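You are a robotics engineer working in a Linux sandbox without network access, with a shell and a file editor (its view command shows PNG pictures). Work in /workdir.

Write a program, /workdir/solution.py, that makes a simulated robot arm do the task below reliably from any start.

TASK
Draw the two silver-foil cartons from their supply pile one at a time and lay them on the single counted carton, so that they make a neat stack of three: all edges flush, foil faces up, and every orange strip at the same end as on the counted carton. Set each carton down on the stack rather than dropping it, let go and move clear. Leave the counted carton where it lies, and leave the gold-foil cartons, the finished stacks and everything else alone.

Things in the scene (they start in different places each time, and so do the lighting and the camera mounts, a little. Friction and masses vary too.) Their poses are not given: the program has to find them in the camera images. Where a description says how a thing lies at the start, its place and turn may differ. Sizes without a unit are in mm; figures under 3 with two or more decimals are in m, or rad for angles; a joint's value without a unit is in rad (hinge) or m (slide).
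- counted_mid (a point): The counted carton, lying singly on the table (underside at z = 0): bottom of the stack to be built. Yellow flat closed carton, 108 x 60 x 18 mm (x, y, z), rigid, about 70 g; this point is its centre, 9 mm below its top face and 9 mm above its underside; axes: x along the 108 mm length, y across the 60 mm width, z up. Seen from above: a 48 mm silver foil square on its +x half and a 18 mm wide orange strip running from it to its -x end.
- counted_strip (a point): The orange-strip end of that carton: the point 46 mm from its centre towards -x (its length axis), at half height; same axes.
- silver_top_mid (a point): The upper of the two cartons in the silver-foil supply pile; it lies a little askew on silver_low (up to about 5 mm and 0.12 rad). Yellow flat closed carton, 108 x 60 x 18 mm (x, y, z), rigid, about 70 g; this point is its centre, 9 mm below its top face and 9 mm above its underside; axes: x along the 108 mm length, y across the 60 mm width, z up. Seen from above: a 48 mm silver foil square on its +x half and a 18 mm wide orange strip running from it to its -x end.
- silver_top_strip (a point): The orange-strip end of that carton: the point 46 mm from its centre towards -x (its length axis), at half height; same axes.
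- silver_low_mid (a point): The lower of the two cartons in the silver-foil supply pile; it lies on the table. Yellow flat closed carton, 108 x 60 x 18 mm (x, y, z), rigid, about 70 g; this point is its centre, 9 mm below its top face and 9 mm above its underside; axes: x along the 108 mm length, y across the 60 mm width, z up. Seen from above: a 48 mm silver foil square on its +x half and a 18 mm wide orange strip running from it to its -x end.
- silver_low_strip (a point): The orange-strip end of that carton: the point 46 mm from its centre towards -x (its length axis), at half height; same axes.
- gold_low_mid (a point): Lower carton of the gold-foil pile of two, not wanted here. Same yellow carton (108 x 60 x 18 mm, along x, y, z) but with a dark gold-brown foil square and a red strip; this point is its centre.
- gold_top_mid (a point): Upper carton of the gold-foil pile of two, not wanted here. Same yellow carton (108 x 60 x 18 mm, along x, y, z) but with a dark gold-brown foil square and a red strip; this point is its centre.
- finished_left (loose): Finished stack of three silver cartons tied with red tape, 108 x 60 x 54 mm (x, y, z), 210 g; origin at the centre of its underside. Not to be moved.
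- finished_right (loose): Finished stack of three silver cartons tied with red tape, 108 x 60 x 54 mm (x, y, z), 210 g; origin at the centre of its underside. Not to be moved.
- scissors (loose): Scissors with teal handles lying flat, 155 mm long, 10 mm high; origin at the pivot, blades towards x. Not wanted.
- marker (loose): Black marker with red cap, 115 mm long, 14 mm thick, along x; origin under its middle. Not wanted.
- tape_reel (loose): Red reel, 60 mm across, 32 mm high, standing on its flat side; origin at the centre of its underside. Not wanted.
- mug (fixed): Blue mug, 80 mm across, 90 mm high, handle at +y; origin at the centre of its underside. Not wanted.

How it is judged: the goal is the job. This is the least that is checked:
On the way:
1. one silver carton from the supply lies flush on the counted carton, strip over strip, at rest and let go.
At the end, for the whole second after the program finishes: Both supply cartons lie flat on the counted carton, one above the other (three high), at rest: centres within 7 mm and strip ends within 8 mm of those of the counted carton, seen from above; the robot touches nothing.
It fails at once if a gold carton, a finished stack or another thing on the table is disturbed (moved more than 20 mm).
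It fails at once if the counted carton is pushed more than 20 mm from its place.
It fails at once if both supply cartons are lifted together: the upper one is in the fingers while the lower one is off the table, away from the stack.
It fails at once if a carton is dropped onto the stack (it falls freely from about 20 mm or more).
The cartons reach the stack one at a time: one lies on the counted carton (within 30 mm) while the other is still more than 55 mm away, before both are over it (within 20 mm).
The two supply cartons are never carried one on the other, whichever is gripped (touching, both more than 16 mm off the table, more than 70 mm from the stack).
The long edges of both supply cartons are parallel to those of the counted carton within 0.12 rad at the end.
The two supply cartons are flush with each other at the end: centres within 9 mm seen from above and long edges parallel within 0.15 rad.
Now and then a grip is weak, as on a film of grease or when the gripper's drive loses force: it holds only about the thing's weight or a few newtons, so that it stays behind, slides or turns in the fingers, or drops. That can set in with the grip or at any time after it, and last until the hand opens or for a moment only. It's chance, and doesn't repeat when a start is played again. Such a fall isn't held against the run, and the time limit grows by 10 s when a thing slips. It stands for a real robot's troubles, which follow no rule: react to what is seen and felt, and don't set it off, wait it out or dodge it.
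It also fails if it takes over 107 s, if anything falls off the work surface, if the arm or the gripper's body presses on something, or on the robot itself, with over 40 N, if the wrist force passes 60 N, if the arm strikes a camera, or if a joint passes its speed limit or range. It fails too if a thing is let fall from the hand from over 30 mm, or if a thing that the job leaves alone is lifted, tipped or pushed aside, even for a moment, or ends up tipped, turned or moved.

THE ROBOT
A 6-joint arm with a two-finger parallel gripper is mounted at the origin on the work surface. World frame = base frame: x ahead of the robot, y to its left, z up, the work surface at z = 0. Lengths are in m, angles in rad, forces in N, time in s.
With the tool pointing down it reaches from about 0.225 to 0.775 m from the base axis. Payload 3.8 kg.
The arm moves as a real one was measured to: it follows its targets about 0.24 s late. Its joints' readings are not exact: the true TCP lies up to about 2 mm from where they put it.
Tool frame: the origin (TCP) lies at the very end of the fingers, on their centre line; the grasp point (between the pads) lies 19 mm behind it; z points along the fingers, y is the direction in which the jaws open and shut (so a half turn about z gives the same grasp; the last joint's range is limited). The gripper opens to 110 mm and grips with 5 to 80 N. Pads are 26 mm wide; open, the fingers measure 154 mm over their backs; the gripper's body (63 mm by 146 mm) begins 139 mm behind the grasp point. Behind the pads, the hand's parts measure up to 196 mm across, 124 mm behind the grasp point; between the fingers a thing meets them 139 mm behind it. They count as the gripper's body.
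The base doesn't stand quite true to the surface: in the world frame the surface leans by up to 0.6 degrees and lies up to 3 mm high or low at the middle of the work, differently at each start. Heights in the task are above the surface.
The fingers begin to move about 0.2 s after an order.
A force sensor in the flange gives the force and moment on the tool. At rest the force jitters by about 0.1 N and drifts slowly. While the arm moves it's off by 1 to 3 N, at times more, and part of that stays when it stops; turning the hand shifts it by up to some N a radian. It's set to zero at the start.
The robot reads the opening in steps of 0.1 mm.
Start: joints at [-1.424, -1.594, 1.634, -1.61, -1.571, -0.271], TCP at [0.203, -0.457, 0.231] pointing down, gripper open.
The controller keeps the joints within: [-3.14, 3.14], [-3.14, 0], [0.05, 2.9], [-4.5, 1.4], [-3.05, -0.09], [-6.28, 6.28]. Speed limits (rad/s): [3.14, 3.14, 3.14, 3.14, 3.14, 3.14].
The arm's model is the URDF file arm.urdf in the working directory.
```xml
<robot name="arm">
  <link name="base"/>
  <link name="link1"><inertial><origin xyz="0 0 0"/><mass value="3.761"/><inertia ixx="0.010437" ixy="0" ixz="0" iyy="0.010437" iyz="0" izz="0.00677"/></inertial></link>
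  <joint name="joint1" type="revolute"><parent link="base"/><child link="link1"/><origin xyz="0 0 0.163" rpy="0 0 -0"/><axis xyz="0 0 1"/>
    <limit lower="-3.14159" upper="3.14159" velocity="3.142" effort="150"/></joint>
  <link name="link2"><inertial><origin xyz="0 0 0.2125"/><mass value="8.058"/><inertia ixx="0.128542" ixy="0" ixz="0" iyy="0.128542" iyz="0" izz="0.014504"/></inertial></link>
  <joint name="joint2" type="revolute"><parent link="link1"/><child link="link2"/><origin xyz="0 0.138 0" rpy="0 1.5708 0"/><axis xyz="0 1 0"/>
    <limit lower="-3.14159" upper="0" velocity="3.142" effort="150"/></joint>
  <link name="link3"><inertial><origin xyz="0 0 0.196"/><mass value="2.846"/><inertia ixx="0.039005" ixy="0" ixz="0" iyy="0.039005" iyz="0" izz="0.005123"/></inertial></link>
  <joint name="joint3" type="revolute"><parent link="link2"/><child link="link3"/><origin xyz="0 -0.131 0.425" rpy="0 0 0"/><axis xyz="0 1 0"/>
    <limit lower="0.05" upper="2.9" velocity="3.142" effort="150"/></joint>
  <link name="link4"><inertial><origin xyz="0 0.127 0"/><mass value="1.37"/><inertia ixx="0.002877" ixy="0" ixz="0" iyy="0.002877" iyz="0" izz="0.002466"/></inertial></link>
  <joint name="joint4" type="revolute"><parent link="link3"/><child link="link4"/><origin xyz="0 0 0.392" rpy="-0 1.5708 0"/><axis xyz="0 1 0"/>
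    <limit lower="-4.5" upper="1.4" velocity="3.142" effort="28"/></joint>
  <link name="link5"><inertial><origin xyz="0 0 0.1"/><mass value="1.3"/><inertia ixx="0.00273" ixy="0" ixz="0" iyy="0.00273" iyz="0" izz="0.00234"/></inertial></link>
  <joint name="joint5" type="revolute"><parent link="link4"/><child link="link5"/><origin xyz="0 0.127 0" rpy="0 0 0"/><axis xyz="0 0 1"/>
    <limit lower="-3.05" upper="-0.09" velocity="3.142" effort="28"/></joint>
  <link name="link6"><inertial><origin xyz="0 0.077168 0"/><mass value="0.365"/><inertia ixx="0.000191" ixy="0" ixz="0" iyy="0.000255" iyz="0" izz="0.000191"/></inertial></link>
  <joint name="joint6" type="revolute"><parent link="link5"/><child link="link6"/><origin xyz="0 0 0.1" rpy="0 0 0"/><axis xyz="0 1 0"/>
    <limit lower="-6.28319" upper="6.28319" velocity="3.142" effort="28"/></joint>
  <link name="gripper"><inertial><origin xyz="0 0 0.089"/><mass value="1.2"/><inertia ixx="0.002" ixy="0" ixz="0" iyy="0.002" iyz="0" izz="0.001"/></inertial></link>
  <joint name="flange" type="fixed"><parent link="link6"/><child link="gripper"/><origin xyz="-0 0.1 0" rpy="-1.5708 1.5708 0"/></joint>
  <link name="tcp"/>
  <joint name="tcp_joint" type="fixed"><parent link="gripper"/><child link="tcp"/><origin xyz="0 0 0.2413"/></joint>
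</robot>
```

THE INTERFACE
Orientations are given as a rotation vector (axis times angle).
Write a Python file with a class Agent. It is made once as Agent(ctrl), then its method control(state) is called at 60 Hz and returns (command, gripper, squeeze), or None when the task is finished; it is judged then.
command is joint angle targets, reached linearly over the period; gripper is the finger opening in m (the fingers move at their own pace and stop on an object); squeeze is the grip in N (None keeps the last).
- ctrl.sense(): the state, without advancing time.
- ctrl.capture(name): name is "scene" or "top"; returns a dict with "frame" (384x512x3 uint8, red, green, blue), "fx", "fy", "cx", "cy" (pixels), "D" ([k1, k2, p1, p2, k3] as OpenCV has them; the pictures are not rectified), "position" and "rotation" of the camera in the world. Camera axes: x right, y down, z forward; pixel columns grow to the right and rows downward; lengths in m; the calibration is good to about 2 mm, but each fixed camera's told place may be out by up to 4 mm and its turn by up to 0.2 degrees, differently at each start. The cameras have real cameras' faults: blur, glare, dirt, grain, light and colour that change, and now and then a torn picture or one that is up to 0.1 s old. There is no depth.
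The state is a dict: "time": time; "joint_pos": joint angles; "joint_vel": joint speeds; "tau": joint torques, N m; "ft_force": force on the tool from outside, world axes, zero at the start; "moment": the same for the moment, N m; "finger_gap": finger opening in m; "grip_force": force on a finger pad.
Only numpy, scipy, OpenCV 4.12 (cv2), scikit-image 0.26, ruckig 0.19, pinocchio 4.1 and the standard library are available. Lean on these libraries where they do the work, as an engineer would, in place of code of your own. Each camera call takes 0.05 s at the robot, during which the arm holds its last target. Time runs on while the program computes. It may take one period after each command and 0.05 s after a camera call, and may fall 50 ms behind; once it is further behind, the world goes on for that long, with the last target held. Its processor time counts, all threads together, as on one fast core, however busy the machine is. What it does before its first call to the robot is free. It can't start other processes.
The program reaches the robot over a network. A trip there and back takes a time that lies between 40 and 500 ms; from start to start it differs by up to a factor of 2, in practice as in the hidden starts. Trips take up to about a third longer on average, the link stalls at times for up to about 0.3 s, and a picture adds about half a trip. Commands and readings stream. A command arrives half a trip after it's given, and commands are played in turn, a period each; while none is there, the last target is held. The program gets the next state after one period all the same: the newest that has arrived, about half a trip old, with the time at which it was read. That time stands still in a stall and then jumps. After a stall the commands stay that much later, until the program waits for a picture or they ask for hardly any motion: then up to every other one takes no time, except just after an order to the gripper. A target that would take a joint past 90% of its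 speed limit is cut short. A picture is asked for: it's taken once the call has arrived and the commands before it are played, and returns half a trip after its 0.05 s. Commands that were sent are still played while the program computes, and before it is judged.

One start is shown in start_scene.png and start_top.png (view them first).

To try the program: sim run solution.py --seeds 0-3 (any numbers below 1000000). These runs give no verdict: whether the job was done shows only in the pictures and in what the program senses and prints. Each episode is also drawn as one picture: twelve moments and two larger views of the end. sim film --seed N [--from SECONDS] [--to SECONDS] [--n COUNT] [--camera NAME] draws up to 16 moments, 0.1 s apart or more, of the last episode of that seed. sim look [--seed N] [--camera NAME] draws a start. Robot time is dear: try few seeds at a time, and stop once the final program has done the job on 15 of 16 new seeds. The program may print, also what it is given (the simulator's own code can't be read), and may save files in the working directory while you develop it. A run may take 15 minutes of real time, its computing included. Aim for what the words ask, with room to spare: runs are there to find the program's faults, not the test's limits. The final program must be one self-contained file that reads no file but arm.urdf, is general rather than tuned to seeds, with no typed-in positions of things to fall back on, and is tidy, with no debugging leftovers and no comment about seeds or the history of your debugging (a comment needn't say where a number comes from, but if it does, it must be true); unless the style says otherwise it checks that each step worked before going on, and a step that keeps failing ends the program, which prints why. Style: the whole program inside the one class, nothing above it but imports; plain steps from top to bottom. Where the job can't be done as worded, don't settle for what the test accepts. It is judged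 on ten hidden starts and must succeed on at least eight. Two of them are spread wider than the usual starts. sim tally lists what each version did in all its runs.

View /workdir/start_scene.png

View /workdir/start_top.png

```bash
cd /workdir; ls -la; sim --help; cat arm.urdf | head -50; nproc
```

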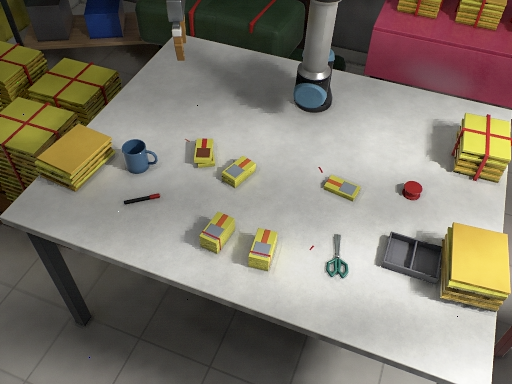

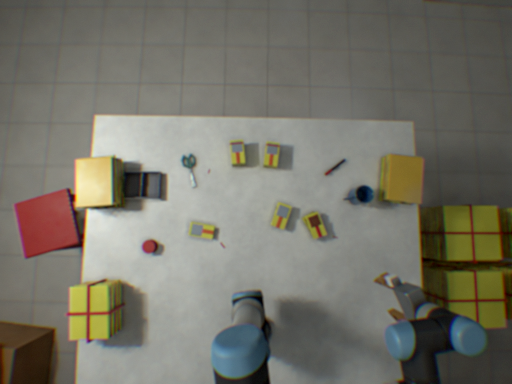

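```text
total 512
drwxr-xr-x  3 agent agent   4096 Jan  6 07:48 .
drwxr-xr-x 23 root  root    4096 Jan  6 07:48 ..
-rw-r--r--  1 agent agent   2853 Jan  1  1970 arm.urdf
drwxr-xr-x  2 agent agent   4096 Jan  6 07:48 pics
-rw-r--r--  1 agent agent 281676 Jan  1  1970 start_scene.png
-rw-r--r--  1 agent agent 223699 Jan  1  1970 start_top.png
usage: sim [-h] {run,look,film,tally} ...

positional arguments:
  {run,look,film,tally}

options:
  -h, --help            show this help message and exit
<robot name="arm">
  <link name="base"/>
  <link name="link1"><inertial><origin xyz="0 0 0"/><mass value="3.761"/><inertia ixx="0.010437" ixy="0" ixz="0" iyy="0.010437" iyz="0" izz="0.00677"/></inertial></link>
  <joint name="joint1" type="revolute"><parent link="base"/><child link="link1"/><origin xyz="0 0 0.163" rpy="0 0 -0"/><axis xyz="0 0 1"/>
    <limit lower="-3.14159" upper="3.14159" velocity="3.142" effort="150"/></joint>
  <link name="link2"><inertial><origin xyz="0 0 0.2125"/><mass value="8.058"/><inertia ixx="0.128542" ixy="0" ixz="0" iyy="0.128542" iyz="0" izz="0.014504"/></inertial></link>
  <joint name="joint2" type="revolute"><parent link="link1"/><child link="link2"/><origin xyz="0 0.138 0" rpy="0 1.5708 0"/><axis xyz="0 1 0"/>
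    <limit lower="-3.14159" upper="0" velocity="3.142" effort="150"/></joint>
  <link name="link3"><inertial><origin xyz="0 0 0.196"/><mass value="2.846"/><inertia ixx="0.039005" ixy="0" ixz="0" iyy="0.039005" iyz="0" izz="0.005123"/></inertial></link>
  <joint name="joint3" type="revolute"><parent link="link2"/><child link="link3"/><origin xyz="0 -0.131 0.425" rpy="0 0 0"/><axis xyz="0 1 0"/>
    <limit lower="0.05" upper="2.9" velocity="3.142" effort="150"/></joint>
  <link name="link4"><inertial><origin xyz="0 0.127 0"/><mass value="1.37"/><inertia ixx="0.002877" ixy="0" ixz="0" iyy="0.002877" iyz="0" izz="0.002466"/></inertial></link>
  <joint name="joint4" type="revolute"><parent link="link3"/><child link="link4"/><origin xyz="0 0 0.392" rpy="-0 1.5708 0"/><axis xyz="0 1 0"/>
    <limit lower="-4.5" upper="1.4" velocity="3.142" effort="28"/></joint>
  <link name="link5"><inertial><origin xyz="0 0 0.1"/><mass value="1.3"/><inertia ixx="0.00273" ixy="0" ixz="0" iyy="0.00273" iyz="0" izz="0.00234"/></inertial></link>
  <joint name="joint5" type="revolute"><parent link="link4"/><child link="link5"/><origin xyz="0 0.127 0" rpy="0 0 0"/><axis xyz="0 0 1"/>
    <limit lower="-3.05" upper="-0.09" velocity="3.142" effort="28"/></joint>
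  <link name="link6"><inertial><origin xyz="0 0.077168 0"/><mass value="0.365"/><inertia ixx="0.000191" ixy="0" ixz="0" iyy="0.000255" iyz="0" izz="0.000191"/></inertial></link>
  <joint name="joint6" type="revolute"><parent link="link5"/><child link="link6"/><origin xyz="0 0 0.1" rpy="0 0 0"/><axis xyz="0 1 0"/>
    <limit lower="-6.28319" upper="6.28319" velocity="3.142" effort="28"/></joint>
  <link name="gripper"><inertial><origin xyz="0 0 0.089"/><mass value="1.2"/><inertia ixx="0.002" ixy="0" ixz="0" iyy="0.002" iyz="0" izz="0.001"/></inertial></link>
  <joint name="flange" type="fixed"><parent link="link6"/><child link="gripper"/><origin xyz="-0 0.1 0" rpy="-1.5708 1.5708 0"/></joint>
  <link name="tcp"/>
  <joint name="tcp_joint" type="fixed"><parent link="gripper"/><child link="tcp"/><origin xyz="0 0 0.2413"/></joint>
</robot>4
```

```bash
cd /workdir; for c in run look film tally; do sim $c --help; done; ls pics; python -c "
import cv2
for n,b in (('scene',(170,120,380,290)),('top',(170,125,350,260))):
    im=cv2.imread(f'start_{n}.png');print(im.shape)
    cv2.imwrite(f'z_{n}.png',cv2.resize(im[b[1]:b[3],b[0]:b[2]],None,fx=6,fy=6,interpolation=cv2.INTER_CUBIC))
"
```

View /workdir/z_scene.png

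View /workdir/z_top.png

```text
usage: sim run [-h] [--seeds SEEDS] [--film] program

positional arguments:
  program

options:
  -h, --help     show this help message and exit
  --seeds SEEDS
  --film
usage: sim look [-h] [--seed SEED] [--camera CAMERA]

options:
  -h, --help       show this help message and exit
  --seed SEED
  --camera CAMERA
usage: sim film [-h] [--seed SEED] [--from START] [--to STOP] [--n N]
                [--camera CAMERA]

options:
  -h, --help       show this help message and exit
  --seed SEED
  --from START
  --to STOP
  --n N
  --camera CAMERA
usage: sim tally [-h] [program]

positional arguments:
  program

options:
  -h, --help  show this help message and exit
(384, 512, 3)
(384, 512, 3)
```

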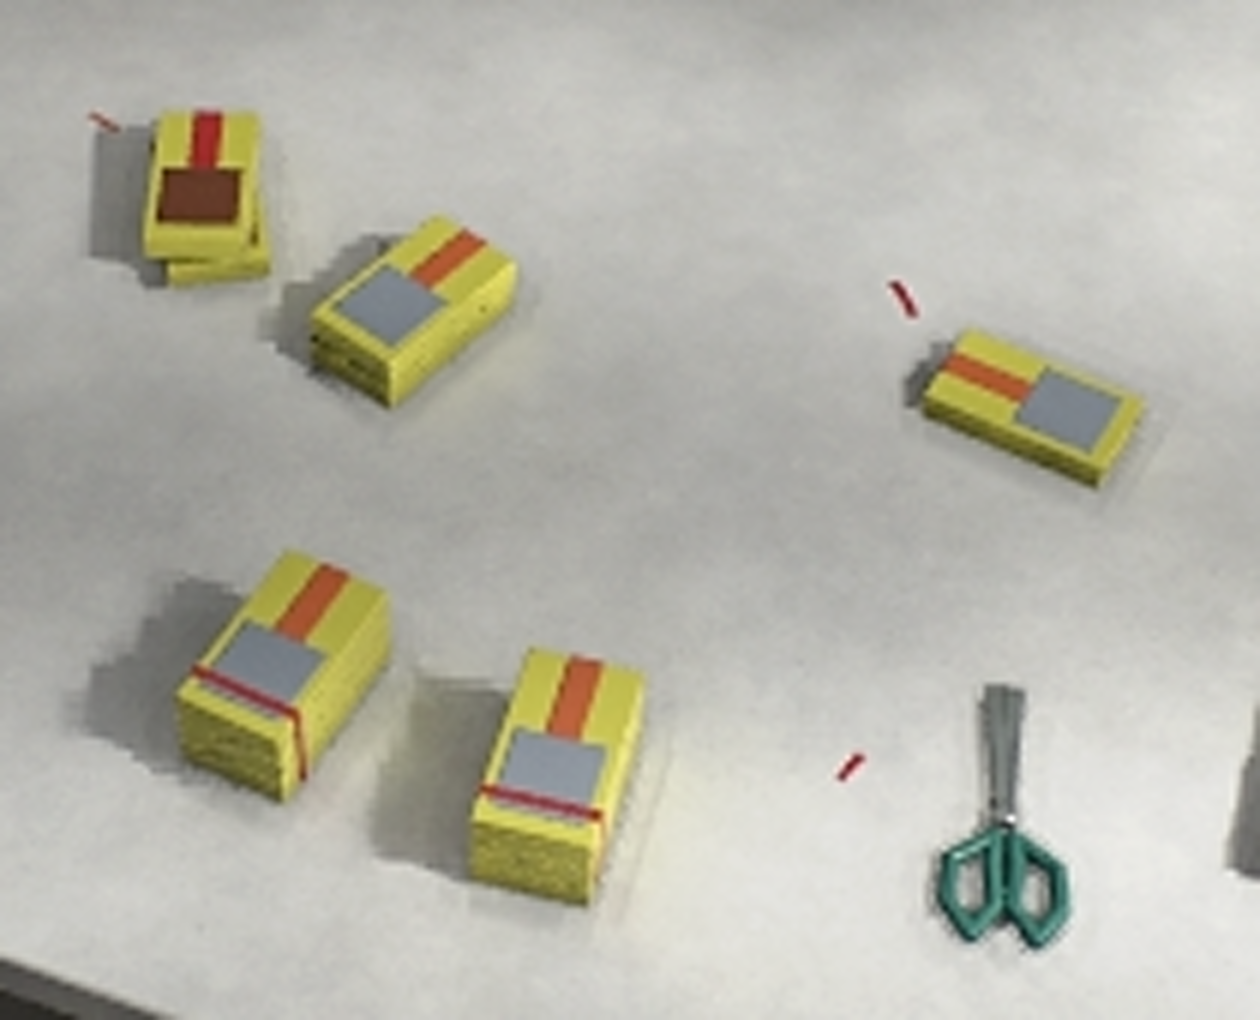

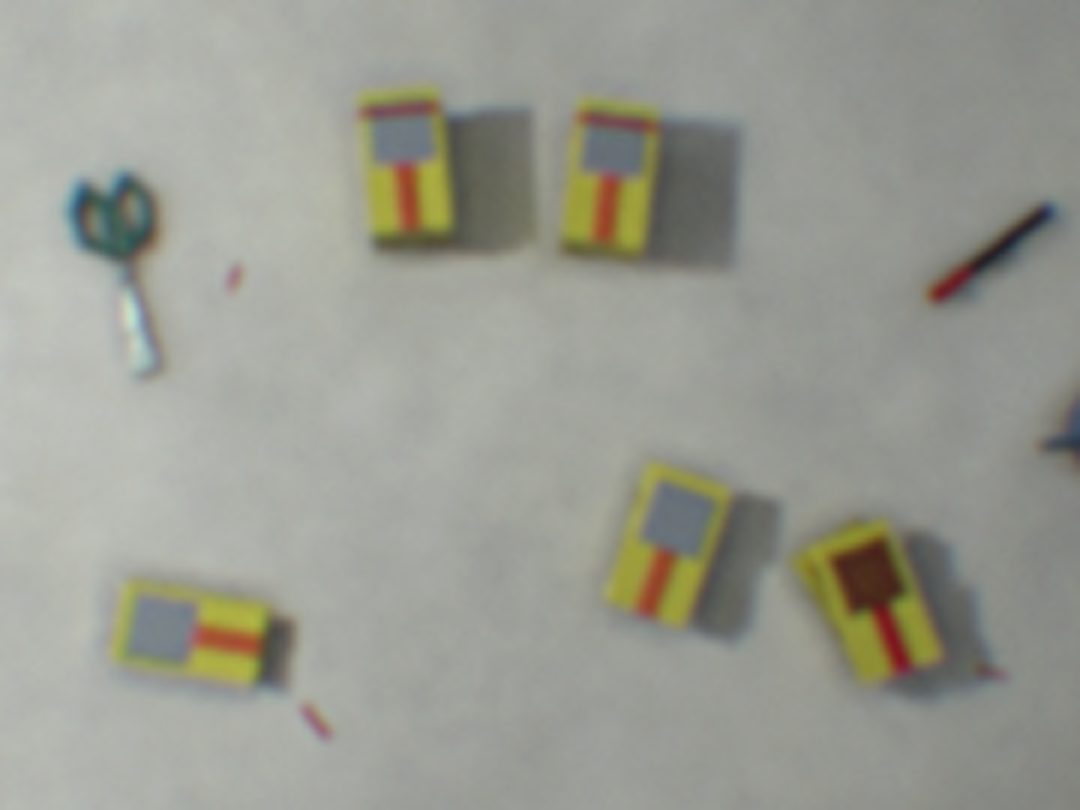

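```bash
cd /workdir; mkdir -p data; cat > grab.py <<'E'
import numpy as np, pickle, time, os
class Agent:
    def __init__(s, ctrl):
        s.c=ctrl
    def control(s, st):
        out=[]
        for i in range(3):
            for n in ('scene','top'):
                t0=s.c.sense()['time']
                d=s.c.capture(n); d['name']=n; out.append(d)
                print(n, t0, s.c.sense()['time'])
        for d in out[:2]: print({k:v for k,v in d.items() if k!='frame'})
        print(st)
        k=len(os.listdir('data'))
        pickle.dump(out,open(f'data/g{time.time_ns()}.pkl','wb'))
        return None
E
time sim run grab.py --seeds 0-5; ls data pics; sim look --seed 7
```

```text
seed 0: ran (3.51 s)
  peaks (forces smoothed over 0.04 s; joint_speed as a share of its limit): {'wrist_N': 0.03, 'joint_speed': 0.0}
  printed:
    scene 0.0 0.2417
    top 0.2417 0.6333
    scene 0.6333 1.0083
    top 1.0083 1.35
    scene 1.35 1.7333
    top 1.7333 2.0833
    {'fx': 493.3333333333333, 'fy': 493.3333333333333, 'cx': 255.5, 'cy': 191.5, 'D': array([0., 0., 0., 0., 0.]), 'position': array([1.54990318, 0.34043477, 1.23631247]), 'rotation': array([-1.50017812, -2.13148464,  0.79140946]), 'name': 'scene'}
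    {'fx': 266.74285714285713, 'fy': 266.74285714285713, 'cx': 257.7857142857143, 'cy': 198.35714285714286, 'D': array([-0.0317,  0.    ,  0.    ,  0.    ,  0.    ]), 'position': array([ 0.41562127, -0.015508  ,  1.1811784 ]), 'rotation': array([-2.1400712 ,  2.15327501, -0.14865088]), 'name': 'top'}
    {'time': 0.0, 'joint_pos': array([-1.424304, -1.594296,  1.6338  , -1.610304, -1.5708  , -0.271308]), 'joint_vel': array([ 8.59038488e-04, -1.85604518e-05, -6.83013069e-04, -9.36427614e-04,
           -1.19809120e-04, -1.19106286e-04]), 'tau': array([-9.82766504e-02, -2.31381617e+01, -2.45855341e+01, -2.83522976e+00,
            4.53751576e-03,  2.65845952e-03]), 'ft_force': array([0., 0., 0.]), 'moment': array([-7.22273806e-05, -1.01626232e-03,  6.14747646e-04]), 'grip_force': 0.0, 'finger_gap': 0.11055000000000001}
seed 1: ran (4.08 s)
  peaks (forces smoothed over 0.04 s; joint_speed as a share of its limit): {'wrist_N': 0.03, 'joint_speed': 0.0}
  printed:
    scene 0.0 0.3083
    top 0.3083 0.8
    scene 0.8 1.2417
    top 1.2417 1.7417
    scene 1.7417 2.1833
    top 2.1833 2.6083
    {'fx': 493.3333333333333, 'fy': 493.3333333333333, 'cx': 255.5, 'cy': 191.5, 'D': array([0., 0., 0., 0., 0.]), 'position': array([1.56147354, 0.32596514, 1.18694798]), 'rotation': array([-1.51895052, -2.09397132,  0.80132431]), 'name': 'scene'}
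    {'fx': 266.74285714285713, 'fy': 266.74285714285713, 'cx': 257.7857142857143, 'cy': 198.35714285714286, 'D': array([-0.0317,  0.    ,  0.    ,  0.    ,  0.    ]), 'position': array([0.41034067, 0.00154306, 1.20241988]), 'rotation': array([-2.125839  ,  2.16918264, -0.15244516]), 'name': 'top'}
    {'time': 0.0, 'joint_pos': array([-1.424304, -1.594296,  1.6338  , -1.610304, -1.5708  , -0.271296]), 'joint_vel': array([-9.80785616e-05,  3.16808592e-04, -8.41311696e-04,  1.15163747e-06,
            8.44074304e-04,  4.82365484e-04]), 'tau': array([ 1.93827880e-01, -2.33557693e+01, -2.45633705e+01, -2.82131462e+00,
            3.50919032e-02,  6.10504998e-03]), 'ft_force': array([0., 0., 0.]), 'moment': array([0.01177906, 0.00785225, 0.00443848]), 'grip_force': 0.0, 'finger_gap': 0.11055000000000001}
seed 2: ran (3.93 s)
  peaks (forces smoothed over 0.04 s; joint_speed as a share of its limit): {'wrist_N': 0.03, 'joint_speed': 0.0}
  printed:
    scene 0.0 0.3083
    top 0.3083 0.7167
    scene 0.7167 1.1833
    top 1.1833 1.6167
    scene 1.6167 2.0667
    top 2.0667 2.5083
    {'fx': 493.3333333333333, 'fy': 493.3333333333333, 'cx': 255.5, 'cy': 191.5, 'D': array([0., 0., 0., 0., 0.]), 'position': array([1.56748248, 0.3433812 , 1.22321742]), 'rotation': array([-1.52024166, -2.12414237,  0.81265069]), 'name': 'scene'}
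    {'fx': 266.74285714285713, 'fy': 266.74285714285713, 'cx': 257.7857142857143, 'cy': 198.35714285714286, 'D': array([-0.0317,  0.    ,  0.    ,  0.    ,  0.    ]), 'position': array([0.40794316, 0.01044353, 1.20348822]), 'rotation': array([-2.1717033 ,  2.13663441, -0.1791328 ]), 'name': 'top'}
    {'time': 0.0, 'joint_pos': array([-1.424292, -1.594296,  1.6338  , -1.610304, -1.5708  , -0.271296]), 'joint_vel': array([-4.62851177e-04, -1.99670284e-04,  8.37126166e-04, -3.07787233e-05,
            1.14469410e-03, -8.95900595e-04]), 'tau': array([-1.64396730e-01, -2.31057956e+01, -2.45890001e+01, -2.83826663e+00,
           -3.65055789e-04, -4.70936232e-03]), 'ft_force': array([0., 0., 0.]), 'moment': array([-0.00018082,  0.00171124,  0.00129043]), 'grip_force': 0.0, 'finger_gap': 0.11055000000000001}
seed 3: ran (3.32 s)
  peaks (forces smoothed over 0.04 s; joint_speed as a share of its limit): {'wrist_N': 0.02, 'joint_speed': 0.0}
  printed:
    scene 0.0 0.2417
    top 0.2417 0.575
    scene 0.575 0.95
    top 0.95 1.2583
    scene 1.2583 1.5917
    top 1.5917 1.925
    {'fx': 493.3333333333333, 'fy': 493.3333333333333, 'cx': 255.5, 'cy': 191.5, 'D': array([0., 0., 0., 0., 0.]), 'position': array([1.55604614, 0.33243744, 1.22923963]), 'rotation': array([-1.52291052, -2.12929251,  0.79948906]), 'name': 'scene'}
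    {'fx': 266.74285714285713, 'fy': 266.74285714285713, 'cx': 257.7857142857143, 'cy': 198.35714285714286, 'D': array([-0.0317,  0.    ,  0.    ,  0.    ,  0.    ]), 'position': array([ 0.41137757, -0.00159151,  1.20172592]), 'rotation': array([-2.1748508 ,  2.12624185, -0.1214164 ]), 'name': 'top'}
    {'time': 0.0, 'joint_pos': array([-1.424304, -1.594296,  1.6338  , -1.610304, -1.5708  , -0.271296]), 'joint_vel': array([-0.00062706,  0.00043582, -0.00014249,  0.00039668, -0.00079206,
           -0.00080913]), 'tau': array([-2.58443143e-01, -2.33374089e+01, -2.45713542e+01, -2.81732455e+00,
           -1.70669302e-02, -9.26952152e-04]), 'ft_force': array([0., 0., 0.]), 'moment': array([-0.009273  ,  0.00145241,  0.00706904]), 'grip_force': 0.0, 'finger_gap': 0.11055000000000001}
seed 4: ran (3.44 s)
  peaks (forces smoothed over 0.04 s; joint_speed as a share of its limit): {'wrist_N': 0.03, 'joint_speed': 0.0}
  printed:
    scene 0.0 0.275
    top 0.275 0.6083
    scene 0.6083 0.9417
    top 0.9417 1.275
    scene 1.275 1.65
    top 1.65 2.0417
    {'fx': 493.3333333333333, 'fy': 493.3333333333333, 'cx': 255.5, 'cy': 191.5, 'D': array([0., 0., 0., 0., 0.]), 'position': array([1.57314273, 0.36380063, 1.21517608]), 'rotation': array([-1.51640059, -2.09622641,  0.82561079]), 'name': 'scene'}
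    {'fx': 266.74285714285713, 'fy': 266.74285714285713, 'cx': 257.7857142857143, 'cy': 198.35714285714286, 'D': array([-0.0317,  0.    ,  0.    ,  0.    ,  0.    ]), 'position': array([ 0.40812916, -0.0097974 ,  1.2094282 ]), 'rotation': array([-2.15232337,  2.12606497, -0.14342703]), 'name': 'top'}
    {'time': 0.0, 'joint_pos': array([-1.424304, -1.594296,  1.6338  , -1.610304, -1.5708  , -0.271296]), 'joint_vel': array([ 3.13340540e-05,  2.46251531e-04, -4.53000055e-04, -1.04775735e-04,
           -6.50541134e-04,  3.03367748e-05]), 'tau': array([ 1.65892209e-01, -2.34323131e+01, -2.45640339e+01, -2.81601560e+00,
            1.70274503e-02, -3.54582891e-03]), 'ft_force': array([0., 0., 0.]), 'moment': array([ 0.00164496, -0.00307662,  0.01439706]), 'grip_force': 0.0, 'finger_gap': 0.11055000000000001}
seed 5: ran (4.13 s)
  peaks (forces smoothed over 0.04 s; joint_speed as a share of its limit): {'wrist_N': 0.06, 'joint_speed': 0.0}
  printed:
    scene 0.0 0.4417
    top 0.4417 0.8833
    scene 0.8833 1.325
    top 1.325 1.7667
    scene 1.7667 2.25
    top 2.25 2.6917
    {'fx': 493.3333333333333, 'fy': 493.3333333333333, 'cx': 255.5, 'cy': 191.5, 'D': array([0., 0., 0., 0., 0.]), 'position': array([1.5552874 , 0.32336239, 1.22037163]), 'rotation': array([-1.47704026, -2.14068293,  0.78705459]), 'name': 'scene'}
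    {'fx': 266.74285714285713, 'fy': 266.74285714285713, 'cx': 257.7857142857143, 'cy': 198.35714285714286, 'D': array([-0.0317,  0.    ,  0.    ,  0.    ,  0.    ]), 'position': array([0.4095205 , 0.00313636, 1.1917714 ]), 'rotation': array([-2.139658  ,  2.17026482, -0.15733788]), 'name': 'top'}
    {'time': 0.0, 'joint_pos': array([-1.424304, -1.594296,  1.6338  , -1.610304, -1.5708  , -0.271296]), 'joint_vel': array([ 3.24186839e-04,  1.00618849e-03, -7.82752450e-04, -8.05387501e-04,
            2.85405917e-06, -1.47956330e-05]), 'tau': array([-1.57314326e-01, -2.30409122e+01, -2.46019586e+01, -2.83747731e+00,
           -3.50507084e-03,  3.10132602e-03]), 'ft_force': array([0., 0., 0.]), 'moment': array([-0.0138556 , -0.00487317, -0.00118208]), 'grip_force': 0.0, 'finger_gap': 0.11055000000000001}
6 run
data:
g1799221768037563329.pkl
g1799221768583962847.pkl
g1799221768696189950.pkl
g1799221768794079744.pkl
g1799221772645357655.pkl
g1799221773194517622.pkl

pics:
picture: /workdir/pics/look_1.png

real	0m10.286s
user	0m0.026s
sys	0m0.011s
```

```bash
cd /workdir; for s in 8 9 10 11 12 13; do sim look --seed $s --camera scene; done; ls pics; python -c "
import cv2,pickle,glob,numpy as np
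S=[];T=[]
for f in sorted(glob.glob('data/g*.pkl')):
    o=pickle.load(open(f,'rb'))
    S.append(o[0]['frame'][...,::-1]);T.append(o[1]['frame'][...,::-1])
cv2.imwrite('m1.png',np.vstack([np.hstack(S[:3]),np.hstack(T[:3]),np.hstack(S[3:]),np.hstack(T[3:])]))
print([cv2.imread(f).shape for f in sorted(glob.glob('pics/*'))])
"
```

View /workdir/m1.png

```text
picture: /workdir/pics/look_2.png
picture: /workdir/pics/look_3.png
picture: /workdir/pics/look_4.png
picture: /workdir/pics/look_5.png
picture: /workdir/pics/look_6.png
picture: /workdir/pics/look_7.png
look_1.png
look_2.png
look_3.png
look_4.png
look_5.png
look_6.png
look_7.png
[(384, 512, 3), (384, 512, 3), (384, 512, 3), (384, 512, 3), (384, 512, 3), (384, 512, 3), (384, 512, 3)]
```

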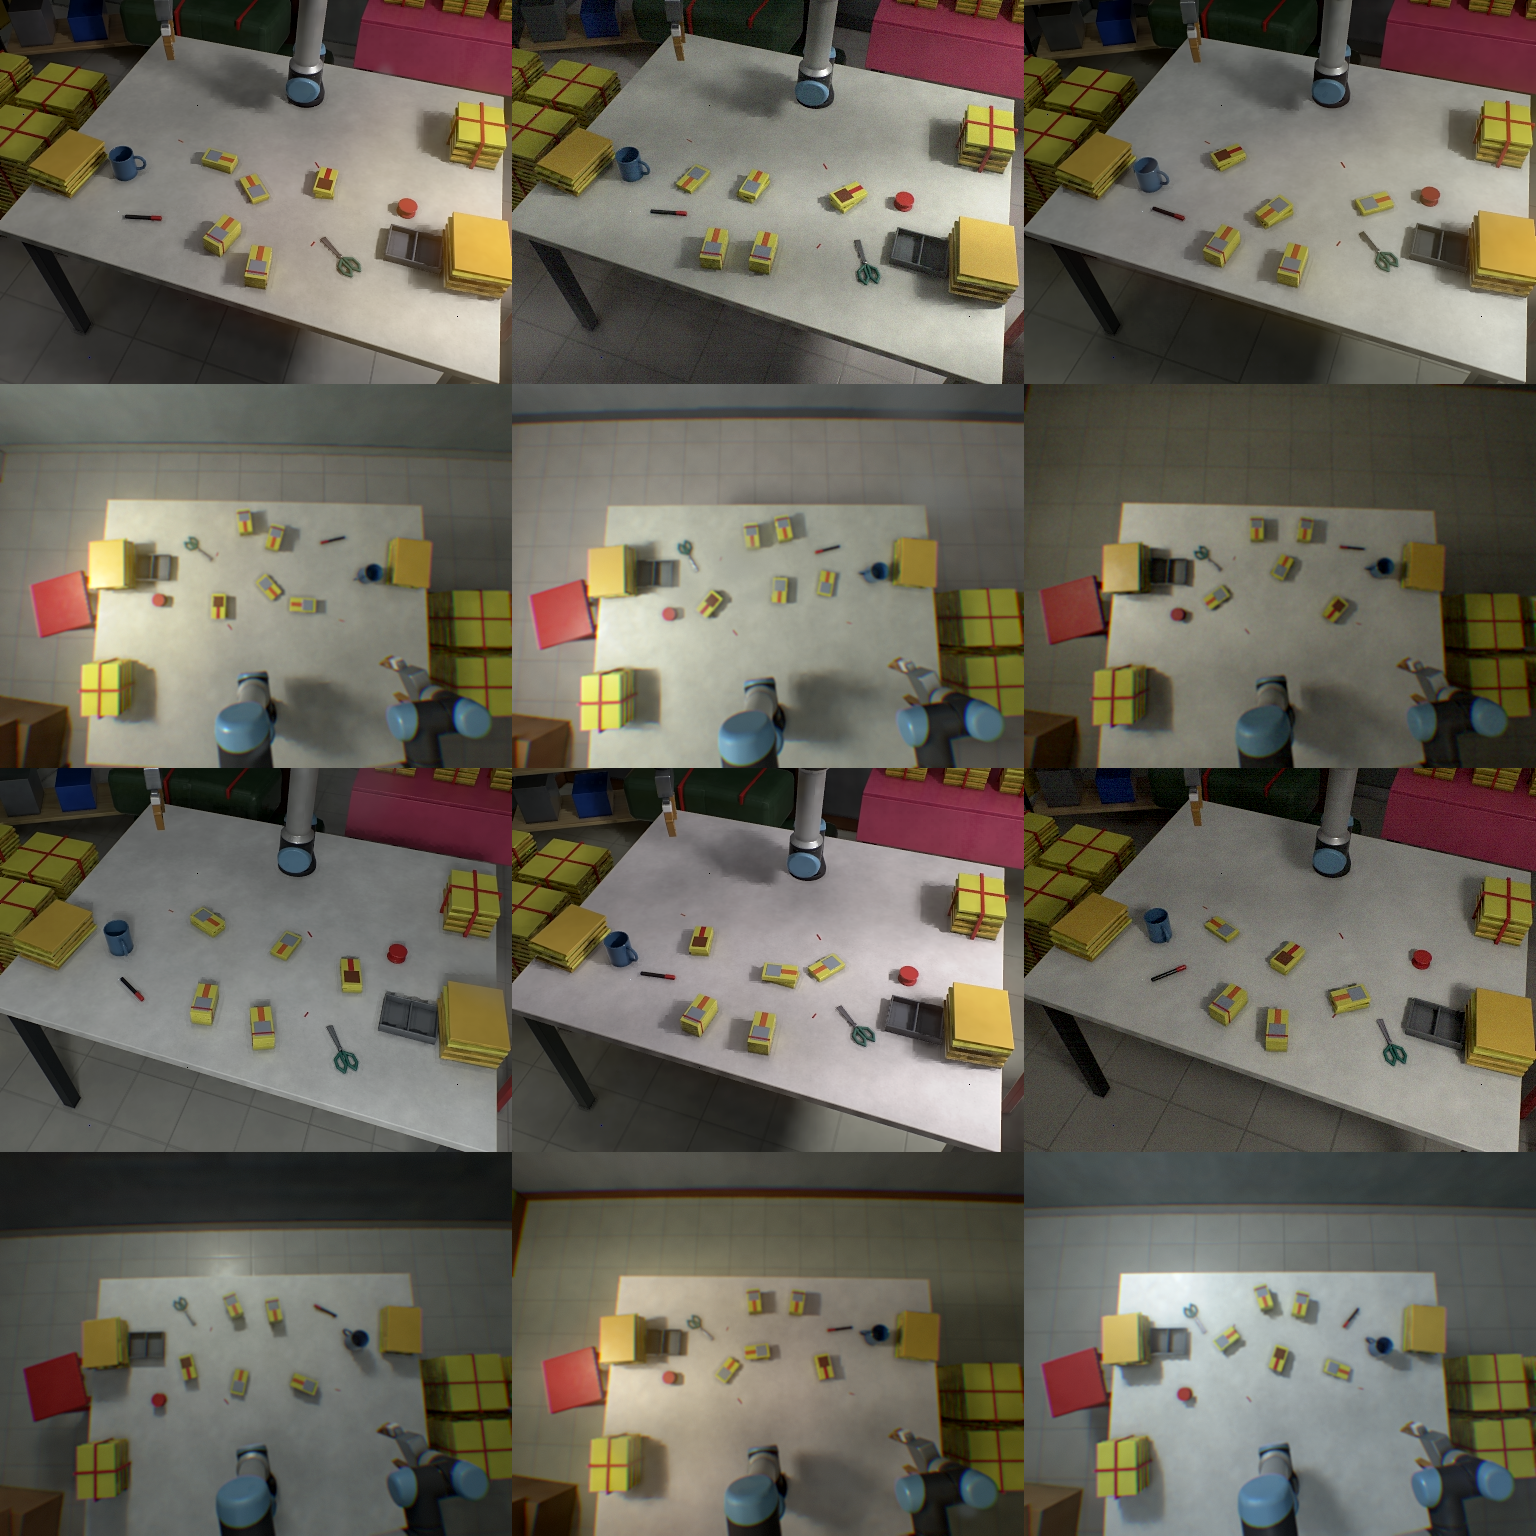

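```bash
cd /workdir; cat > per.py <<'E'
import numpy as np, cv2, pickle, glob, time
from scipy.spatial.transform import Rotation as Rot
from scipy.optimize import least_squares
from scipy.special import ndtr
from scipy import ndimage
L,W,H=.108,.06,.018
CELL=.003; X0,Y0=.15,-.6; NX,NY=235,400
def mkview(shots):
    s=shots[0]
    K=np.array([[s['fx'],0,s['cx']],[0,s['fy'],s['cy']],[0,0,1]])
    return dict(img=np.median([a['frame'] for a in shots],axis=0).astype(np.float32),K=K,D=s['D'],R=Rot.from_rotvec(s['rotation']).as_matrix(),p=s['position'].copy())
def project(v,P):
    c=(P-v['p'])@v['R']; n=c[...,:2]/c[...,2:]
    r2=(n**2).sum(-1,keepdims=True); k=v['D']
    return n*(1+r2*(k[0]+r2*(k[1]+r2*k[4])))*np.diag(v['K'])[:2]+v['K'][:2,2]
def plan(v,z):
    gx,gy=np.mgrid[:NX,:NY]
    uv=project(v,np.dstack([X0+gx*CELL,Y0+gy*CELL,np.full(gx.shape,z)])).astype(np.float32)
    im=cv2.remap(v['img'],uv,None,cv2.INTER_LINEAR)
    im=im/np.median(im.reshape(-1,3),axis=0)
    return im
def chroma(im):
    return np.dstack([im[...,1]-im[...,2],im[...,0]-im[...,1]])
def rect(u,v,a,b,hw,su,sv):
    return (ndtr((u-a)/su)-ndtr((u-b)/su))*(ndtr((v+hw)/sv)-ndtr((v-hw)/sv))
F0,F1=0.,.048
def pattern(u,v,su,sv,F0=F0,F1=F1):
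    face=rect(u,v,-L/2,L/2,W/2,su,sv); foil=rect(u,v,F0,F1,.024,su,sv); strip=rect(u,v,-L/2,F0,.009,su,sv)
    return face,foil,strip
def spot(v):
    im=plan(v,.036); c=chroma(im).astype(np.float32)
    gx,gy=np.mgrid[-21:22,-21:22]*CELL
    sc=[]
    yaws=np.arange(36)*np.pi/18
    for a in yaws:
        u=gx*np.cos(a)+gy*np.sin(a); w=-gx*np.sin(a)+gy*np.cos(a)
        face,foil,strip=pattern(u,w,.004,.004)
        m=((abs(u)<L/2+.003)&(abs(w)<W/2+.003))
        t=np.dstack([face-foil-.75*strip,.8*strip])
        t=((t-t[m].mean(0))*m[...,None]).astype(np.float32); t/=np.linalg.norm(t)
        m=m.astype(np.float32)
        num=sum(cv2.filter2D(c[...,k],-1,t[...,k]) for k in range(2))
        var=cv2.filter2D((c**2).sum(2),-1,m)-(cv2.filter2D(c,-1,m)**2).sum(2)/m.sum()
        sc.append(num/np.sqrt(var+.03**2*m.sum()))
    sc=np.array(sc); best=sc.max(0)
    pk=np.argwhere((best==ndimage.maximum_filter(best,15))&(best>.45))
    return [(np.array([X0+i*CELL,Y0+j*CELL,.036]),yaws[sc[:,i,j].argmax()],best[i,j]) for i,j in pk],im
if __name__=='__main__':
    ims=[]
    for f in sorted(glob.glob('data/g*.pkl')):
        o=pickle.load(open(f,'rb'))
        row=[]
        for k in (0,1):
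            v=mkview(o[k::2]); t=time.process_time(); s,im=spot(v); print(k,round(time.process_time()-t,2),[(tuple((p[:2]*1000).round().astype(int).tolist()),round(float(a),2),round(float(b),2)) for p,a,b in s])
            row.append(np.clip(im*150,0,255)[::-1,::-1,::-1])
            print('   diffs',[np.abs(a['frame']-v['img']).mean().round(2) for a in o[k::2]])
        ims.append(np.hstack(row))
    cv2.imwrite('m1.png',np.hstack([np.vstack(ims[:3]),np.vstack(ims[3:6])]))
E
python per.py
```

View /workdir/m1.png

```text
0 0.92 [((171, 567), 4.71, 0.63), ((201, 567), 4.71, 0.63), ((237, 597), 0.0, 0.59), ((243, 525), 0.0, 0.46), ((402, 189), 3.14, 0.89), ((456, 189), 0.0, 0.8), ((474, -177), 4.71, 0.89), ((474, -120), 1.57, 0.77), ((486, 156), 4.71, 0.58), ((486, 225), 1.57, 0.58), ((522, -60), 3.84, 0.86), ((528, -519), 0.0, 0.57), ((528, -144), 0.0, 0.56), ((534, 570), 4.54, 0.58), ((537, -186), 0.0, 0.48), ((537, 204), 0.17, 0.59), ((546, -582), 2.44, 0.55), ((555, -456), 0.0, 0.49), ((561, -24), 0.7, 0.88), ((576, -552), 2.27, 0.54), ((630, 570), 4.71, 0.57), ((633, -411), 4.71, 0.56), ((666, -435), 3.14, 0.54), ((669, 429), 2.09, 0.52), ((669, 570), 4.71, 0.55), ((681, -549), 1.57, 0.58), ((702, -42), 2.79, 0.84), ((714, -552), 1.57, 0.58), ((741, -555), 1.57, 0.58), ((753, -60), 5.93, 0.84), ((753, 579), 0.0, 0.5), ((756, 6), 1.75, 0.47), ((771, 72), 3.32, 0.85), ((774, -240), 1.75, 0.48), ((783, -294), 4.89, 0.47), ((783, -105), 4.54, 0.48), ((786, -588), 0.0, 0.58), ((789, -54), 4.01, 0.56), ((822, 81), 0.17, 0.89), ((825, -15), 0.87, 0.59), ((852, -72), 4.71, 0.53)]
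   diffs [np.float32(0.03), np.float32(0.51), np.float32(0.98)]
1 0.89 [((150, 546), 4.71, 0.48), ((165, 435), 4.71, 0.48), ((192, 462), 0.0, 0.46), ((207, -507), 2.09, 0.47), ((207, 498), 5.93, 0.47), ((219, 540), 0.0, 0.54), ((219, 582), 0.0, 0.58), ((399, 186), 3.14, 0.87), ((450, 186), 0.0, 0.8), ((468, -177), 4.71, 0.93), ((468, -123), 1.57, 0.85), ((480, 153), 4.71, 0.58), ((480, 222), 1.57, 0.59), ((498, 396), 0.0, 0.48), ((501, -66), 3.84, 0.86), ((510, 183), 0.0, 0.6), ((516, 582), 3.14, 0.56), ((540, -33), 0.7, 0.94), ((558, -600), 3.14, 0.54), ((558, 381), 3.14, 0.47), ((558, 558), 4.89, 0.47), ((588, -525), 0.52, 0.54), ((600, 567), 4.89, 0.49), ((606, 357), 4.71, 0.47), ((606, 408), 1.57, 0.54), ((630, -534), 1.57, 0.55), ((636, 357), 4.71, 0.49), ((636, 570), 4.71, 0.52), ((654, -507), 3.14, 0.54), ((681, 570), 4.71, 0.5), ((693, -564), 1.57, 0.55), ((711, -42), 2.97, 0.83), ((720, 537), 0.0, 0.52), ((726, 504), 0.35, 0.52), ((744, -246), 1.75, 0.48), ((759, -303), 5.06, 0.47), ((768, -600), 0.0, 0.57), ((768, -54), 6.11, 0.89), ((786, 75), 3.32, 0.82), ((834, 84), 0.17, 0.73)]
   diffs [np.float32(0.49), np.float32(0.58), np.float32(0.49)]
0 0.85 [((150, 570), 4.71, 0.6), ((177, 570), 4.71, 0.61), ((210, 597), 0.0, 0.52), ((429, 285), 2.44, 0.87), ((468, 252), 5.59, 0.82), ((471, 204), 4.01, 0.58), ((474, -54), 3.14, 0.84), ((525, -516), 0.0, 0.55), ((528, -54), 0.0, 0.89), ((531, 273), 0.87, 0.54), ((546, 570), 4.71, 0.57), ((549, 231), 6.11, 0.57), ((567, -444), 5.76, 0.53), ((570, -552), 2.27, 0.56), ((573, -57), 3.14, 0.49), ((582, -252), 2.97, 0.89), ((585, 570), 4.71, 0.54), ((621, -51), 0.0, 0.51), ((633, 573), 5.06, 0.45), ((636, -264), 6.11, 0.82), ((642, -564), 1.57, 0.54), ((663, -441), 3.14, 0.56), ((705, 60), 3.14, 0.85), ((711, -555), 1.57, 0.58), ((729, -246), 4.71, 0.45), ((729, -192), 1.57, 0.47), ((744, -90), 3.32, 0.85), ((759, 60), 0.0, 0.87), ((777, -588), 0.0, 0.58), ((798, -81), 0.17, 0.88), ((804, 69), 3.32, 0.46), ((819, 120),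 1.05, 0.51), ((846, -18), 1.22, 0.52), ((852, 45), 4.71, 0.58), ((852, 111), 1.57, 0.61)]
   diffs [np.float32(1.83), np.float32(8.5), np.float32(4.51)]
1 0.87 [((192, 567), 4.71, 0.48), ((207, -501), 2.09, 0.47), ((225, 597), 0.0, 0.57), ((228, 471), 0.0, 0.52), ((231, 549), 0.0, 0.51), ((447, 285), 2.44, 0.86), ((486, 252), 5.59, 0.71), ((489, -51), 3.14, 0.85), ((489, 204), 4.01, 0.56), ((519, 597), 3.14, 0.57), ((534, 258), 0.87, 0.54), ((537, 216), 5.76, 0.52), ((543, -51), 0.0, 0.93), ((561, -600), 3.14, 0.62), ((561, 570), 5.06, 0.52), ((576, -255), 2.97, 0.91), ((597, -420), 5.24, 0.51), ((630, -267), 6.11, 0.85), ((642, -528), 1.57, 0.56), ((645, 411), 1.57, 0.47), ((666, -501), 3.14, 0.54), ((708, -204), 1.92, 0.47), ((714, -561), 1.57, 0.55), ((726, -252), 5.06, 0.49), ((738, 66), 3.14, 0.82), ((738, 570), 0.0, 0.46), ((747, 525), 0.52, 0.46), ((765, -582), 0.7, 0.58), ((774, -84), 3.32, 0.82), ((792, 69), 0.17, 0.86), ((828, -75), 0.17, 0.87)]
   diffs [np.float32(0.35), np.float32(0.35), np.float32(0.34)]
0 0.92 [((192, 570), 4.71, 0.62), ((234, 534), 0.0, 0.46), ((234, 597), 0.0, 0.58), ((417, 426), 3.84, 0.46), ((429, -204), 2.44, 0.84), ((435, 474), 1.57, 0.46), ((468, -237), 5.59, 0.73), ((471, -285), 4.01, 0.58), ((477, 465), 0.7, 0.46), ((489, 330), 2.27, 0.82), ((510, -189), 1.05, 0.55), ((525, 288), 5.41, 0.87), ((534, -264), 5.93, 0.55), ((534, -207), 0.87, 0.55), ((546, 333), 0.52, 0.47), ((552, 570), 4.36, 0.54), ((573, -549), 2.44, 0.58), ((576, -492), 0.0, 0.52), ((612, -525), 1.57, 0.59), ((612, 573), 5.06, 0.5), ((615, -420), 5.93, 0.48), ((654, -6), 2.62, 0.86), ((663, -48), 4.19, 0.5), ((672, 564), 4.71, 0.46), ((678, -471), 2.27, 0.49), ((702, -33), 5.76, 0.77), ((708, 21), 0.87, 0.52), ((711, -414), 3.14, 0.54), ((744, -540), 1.57, 0.57), ((753, 582), 0.0, 0.48), ((756, 108), 3.14, 0.85), ((759, -105), 2.97, 0.83), ((780, -246), 1.4, 0.48), ((789, -600), 0.0, 0.55), ((789, -573), 0.0, 0.56), ((807, -51), 1.92, 0.47), ((810, 108), 0.0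, 0.83), ((813, -114), 6.11, 0.82), ((852, -42), 1.57, 0.45)]
   diffs [np.float32(0.02), np.float32(0.99), np.float32(3.79)]
1 0.91 [((171, 444), 5.59, 0.49), ((213, -510), 2.09, 0.46), ((222, 582), 0.0, 0.58), ((426, -210), 2.44, 0.85), ((465, -294), 4.01, 0.54), ((468, -246), 5.59, 0.82), ((477, 318), 2.27, 0.84), ((510, -228), 1.05, 0.5), ((510, 279), 5.41, 0.91), ((522, -273), 5.76, 0.58), ((528, 597), 3.14, 0.59), ((564, -573), 3.14, 0.59), ((564, 567), 4.89, 0.54), ((567, -600), 3.14, 0.6), ((567, -531), 2.97, 0.47), ((612, 408), 1.57, 0.45), ((618, -567), 1.05, 0.51), ((654, -9), 2.62, 0.89), ((663, -519), 1.57, 0.54), ((702, -36), 5.76, 0.85), ((705, -489), 3.14, 0.49), ((729, -561), 1.57, 0.56), ((732, 501), 0.0, 0.47), ((756, -306), 5.06, 0.46), ((756, -261), 1.4, 0.49), ((768, -579), 0.7, 0.55), ((774, 108), 3.14, 0.82), ((777, -105), 2.97, 0.81), ((828, 108), 0.0, 0.89), ((831, -114), 6.11, 0.85)]
   diffs [np.float32(1.03), np.float32(0.89), np.float32(2.45)]
0 0.89 [((177, 567), 4.89, 0.6), ((204, 570), 4.71, 0.62), ((237, 597), 0.0, 0.59), ((435, -201), 4.36, 0.85), ((459, -141), 1.22, 0.67), ((465, 297), 3.32, 0.88), ((471, 84), 2.97, 0.89), ((504, -177), 6.11, 0.55), ((516, 306), 0.17, 0.77), ((528, 75), 6.11, 0.78), ((537, -474), 0.0, 0.57), ((549, 351), 1.57, 0.56), ((564, 285), 5.06, 0.53), ((576, -555), 2.79, 0.58), ((585, 570), 4.71, 0.59), ((597, -411), 5.41, 0.52), ((603, 327), 0.17, 0.55), ((642, -468), 2.27, 0.55), ((654, -381), 4.71, 0.53), ((666, -543), 1.57, 0.59), ((684, -414), 3.14, 0.54), ((702, -93), 3.32, 0.87), ((705, -546), 1.57, 0.58), ((735, 84), 3.49, 0.87), ((750, -549), 1.57, 0.59), ((753, -84), 0.17, 0.86), ((783, 102), 0.35, 0.87), ((792, -33), 1.57, 0.53), ((795, -582), 0.0, 0.59), ((798, -291), 4.19, 0.49), ((798, -72), 3.49, 0.55), ((804, -111), 5.06, 0.48), ((816, 159), 1.57, 0.48), ((825, -243), 1.05, 0.49), ((825, 120), 3.49, 0.52), ((837, 84), 5.24, 0.48), ((843, 159), 1.92, 0.47), ((852, -90), 4.71, 0.64), ((852, -33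), 1.57, 0.64)]
   diffs [np.float32(0.53), np.float32(1.37), np.float32(2.36)]
1 0.93 [((150, 549), 4.71, 0.54), ((183, 552), 4.71, 0.57), ((210, -501), 2.09, 0.47), ((213, 597), 0.0, 0.61), ((252, -555), 5.59, 0.46), ((429, -195), 4.36, 0.93), ((444, 84), 2.97, 0.92), ((450, -144), 1.22, 0.85), ((459, 300), 3.32, 0.83), ((495, 75), 6.11, 0.84), ((510, 315), 0.35, 0.76), ((513, 597), 3.14, 0.62), ((552, 285), 5.06, 0.55), ((558, 570), 4.71, 0.52), ((561, -570), 3.14, 0.62), ((564, -600), 3.14, 0.62), ((570, 318), 0.17, 0.6), ((594, -540), 1.57, 0.52), ((657, -486), 2.79, 0.45), ((675, -549), 1.57, 0.55), ((687, 570), 4.36, 0.53), ((711, -84), 3.32, 0.85), ((723, -555), 1.57, 0.54), ((741, 90), 3.49, 0.83), ((765, -75), 0.17, 0.92), ((768, -582), 0.0, 0.59), ((771, -297), 4.54, 0.46), ((789, -249), 1.05, 0.51), ((792, 111), 0.35, 0.93), ((807, -108), 4.89, 0.46)]
   diffs [np.float32(0.41), np.float32(0.41), np.float32(0.41)]
0 0.91 [((150, 570), 4.71, 0.63), ((183, 570), 4.71, 0.64), ((219, 597), 0.0, 0.57), ((459, -246), 3.32, 0.86), ((510, -237), 0.17, 0.77), ((510, 201), 2.44, 0.88), ((531, 570), 4.54, 0.51), ((543, -183), 1.57, 0.55), ((555, -261), 5.06, 0.55), ((555, 171), 5.76, 0.81), ((555, 219), 1.05, 0.5), ((564, -564), 2.79, 0.58), ((570, 123), 1.57, 0.79), ((573, -510), 0.0, 0.53), ((573, 69), 4.89, 0.91), ((585, 570), 4.71, 0.51), ((591, -201), 0.35, 0.57), ((600, -543), 1.57, 0.6), ((621, -441), 5.59, 0.53), ((624, -582), 6.11, 0.46), ((627, 99), 0.0, 0.53), ((705, -285), 4.71, 0.47), ((705, -231), 1.57, 0.48), ((711, -435), 3.14, 0.54), ((735, -558), 1.57, 0.56), ((741, -111), 2.97, 0.84), ((741, 78), 3.14, 0.85), ((780, -588), 0.0, 0.57), ((786, -57), 1.92, 0.46), ((792, -120), 6.11, 0.85), ((795, 81), 0.17, 0.86), ((828, -108), 4.19, 0.53), ((831, -159), 4.71, 0.5), ((846, 141), 1.22, 0.5), ((849, -63), 1.22, 0.55)]
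   diffs [np.float32(3.81), np.float32(3.32), np.float32(3.84)]
1 0.91 [((156, 435), 5.06, 0.54), ((198, 477), 0.0, 0.52), ((201, -501), 2.09, 0.45), ((216, 543), 0.0, 0.56), ((219, 582), 0.0, 0.6), ((429, 396), 3.14, 0.47), ((432, 441), 3.14, 0.46), ((459, 375), 4.71, 0.5), ((462, -243), 3.32, 0.85), ((465, 474), 1.57, 0.46), ((483, 396), 0.0, 0.49), ((495, 195), 2.44, 0.91), ((513, -234), 0.17, 0.78), ((513, 585), 3.14, 0.57), ((540, 165), 5.76, 0.81), ((543, -3), 3.14, 0.48), ((552, 387), 3.14, 0.48), ((552, 558), 4.89, 0.52), ((555, -600), 3.14, 0.61), ((555, -261), 5.06, 0.56), ((570, -213), 0.17, 0.6), ((570, 120), 1.75, 0.84), ((579, 69), 4.89, 0.91), ((585, 363), 4.54, 0.48), ((588, -549), 1.57, 0.54), ((612, -3), 0.0, 0.46), ((612, 570), 4.71, 0.49), ((633, 360), 4.71, 0.48), ((636, 570), 4.71, 0.49), ((675, -531), 1.57, 0.54), ((675, -240), 1.75, 0.48), ((681, 570), 4.71, 0.5), ((684, -291), 4.89, 0.46), ((708, -501), 3.14, 0.49), ((717, 570), 5.41, 0.53), ((726, -564), 1.57, 0.53), ((729, 495), 0.0, 0.54), ((756, -105), 2.97, 0.81), ((759, -585), 0.52, 0.57), ((759, 75), 3.32, 0.8), ((810, -114), 6.11, 0.87), ((813, 84), 0.17, 0.87), ((852, -183), 4.71, 0.47)]
   diffs [np.float32(1.41), np.float32(4.95), np.float32(0.63)]
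0 0.91 [((195, 564), 4.71, 0.61), ((225, 597), 0.0, 0.61), ((486, -297), 4.36, 0.84), ((486, 24), 2.79, 0.85), ((498, -486), 0.0, 0.58), ((504, -249), 1.22, 0.87), ((534, 570), 4.71, 0.53), ((537, 6), 5.93, 0.78), ((543, -513), 1.57, 0.57), ((561, -39), 4.54, 0.56), ((567, -408), 5.41, 0.55), ((573, -561), 2.79, 0.59), ((585, 42), 1.22, 0.55), ((597, -387), 4.89, 0.53), ((597, 570), 4.71, 0.57), ((612, -462), 2.44, 0.54), ((618, -543), 1.57, 0.58), ((621, 3), 0.0, 0.58), ((624, 234), 2.27, 0.88), ((645, -417), 3.14, 0.56), ((654, 573), 4.89, 0.5), ((657, -546), 1.57, 0.58), ((660, 192), 5.41, 0.81), ((687, 246), 0.7, 0.53), ((690, -549), 1.57, 0.58), ((717, -90), 2.97, 0.84), ((738, -555), 1.57, 0.58), ((750, 48), 3.49, 0.86), ((768, -99), 6.11, 0.81), ((771, -36), 1.75, 0.48), ((789, -588), 0.0, 0.58), ((798, -147), 4.54, 0.5), ((801, 66), 0.35, 0.87), ((807, -96), 4.01, 0.57), ((840, -57), 0.87, 0.61), ((846, 132), 1.22, 0.49), ((852, -129), 4.71, 0.55)]
   diffs [np.float32(2.66), np.float32(2.76), np.float32(2.27)]
1 0.93 [((189, 534), 4.71, 0.49), ((207, -507), 2.09, 0.5), ((219, 552), 0.0, 0.48), ((219, 588), 0.17, 0.52), ((249, -561), 5.59, 0.46), ((465, -297), 4.36, 0.86), ((483, -249), 1.22, 0.91), ((486, 27), 2.79, 0.88), ((516, 597), 3.14, 0.53), ((534, 9), 5.93, 0.84), ((546, -474), 0.0, 0.52), ((552, -36), 4.36, 0.55), ((552, 567), 4.89, 0.49), ((558, -573), 3.14, 0.63), ((576, 33), 1.22, 0.55), ((588, -519), 1.57, 0.5), ((591, -12), 5.93, 0.58), ((621, -477), 3.14, 0.51), ((627, 234), 2.27, 0.94), ((660, -276), 2.44, 0.46), ((660, 195), 5.41, 0.86), ((693, -558), 1.57, 0.55), ((696, -315), 5.24, 0.46), ((720, -558), 1.57, 0.55), ((720, 570), 5.24, 0.45), ((729, -84), 2.97, 0.82), ((765, -585), 0.0, 0.58), ((765, 54), 3.49, 0.83), ((783, -93), 6.11, 0.91), ((804, 30), 5.24, 0.47), ((810, -141), 4.54, 0.46), ((816, 72), 0.35, 0.87), ((852, -129), 4.71, 0.49), ((852, -72), 1.57, 0.46)]
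   diffs [np.float32(0.36), np.float32(0.35), np.float32(0.35)]
[ WARN:0@11.419] global loadsave.cpp:1063 imwrite_ Unsupported depth image for selected encoder is fallbacked to CV_8U.
```

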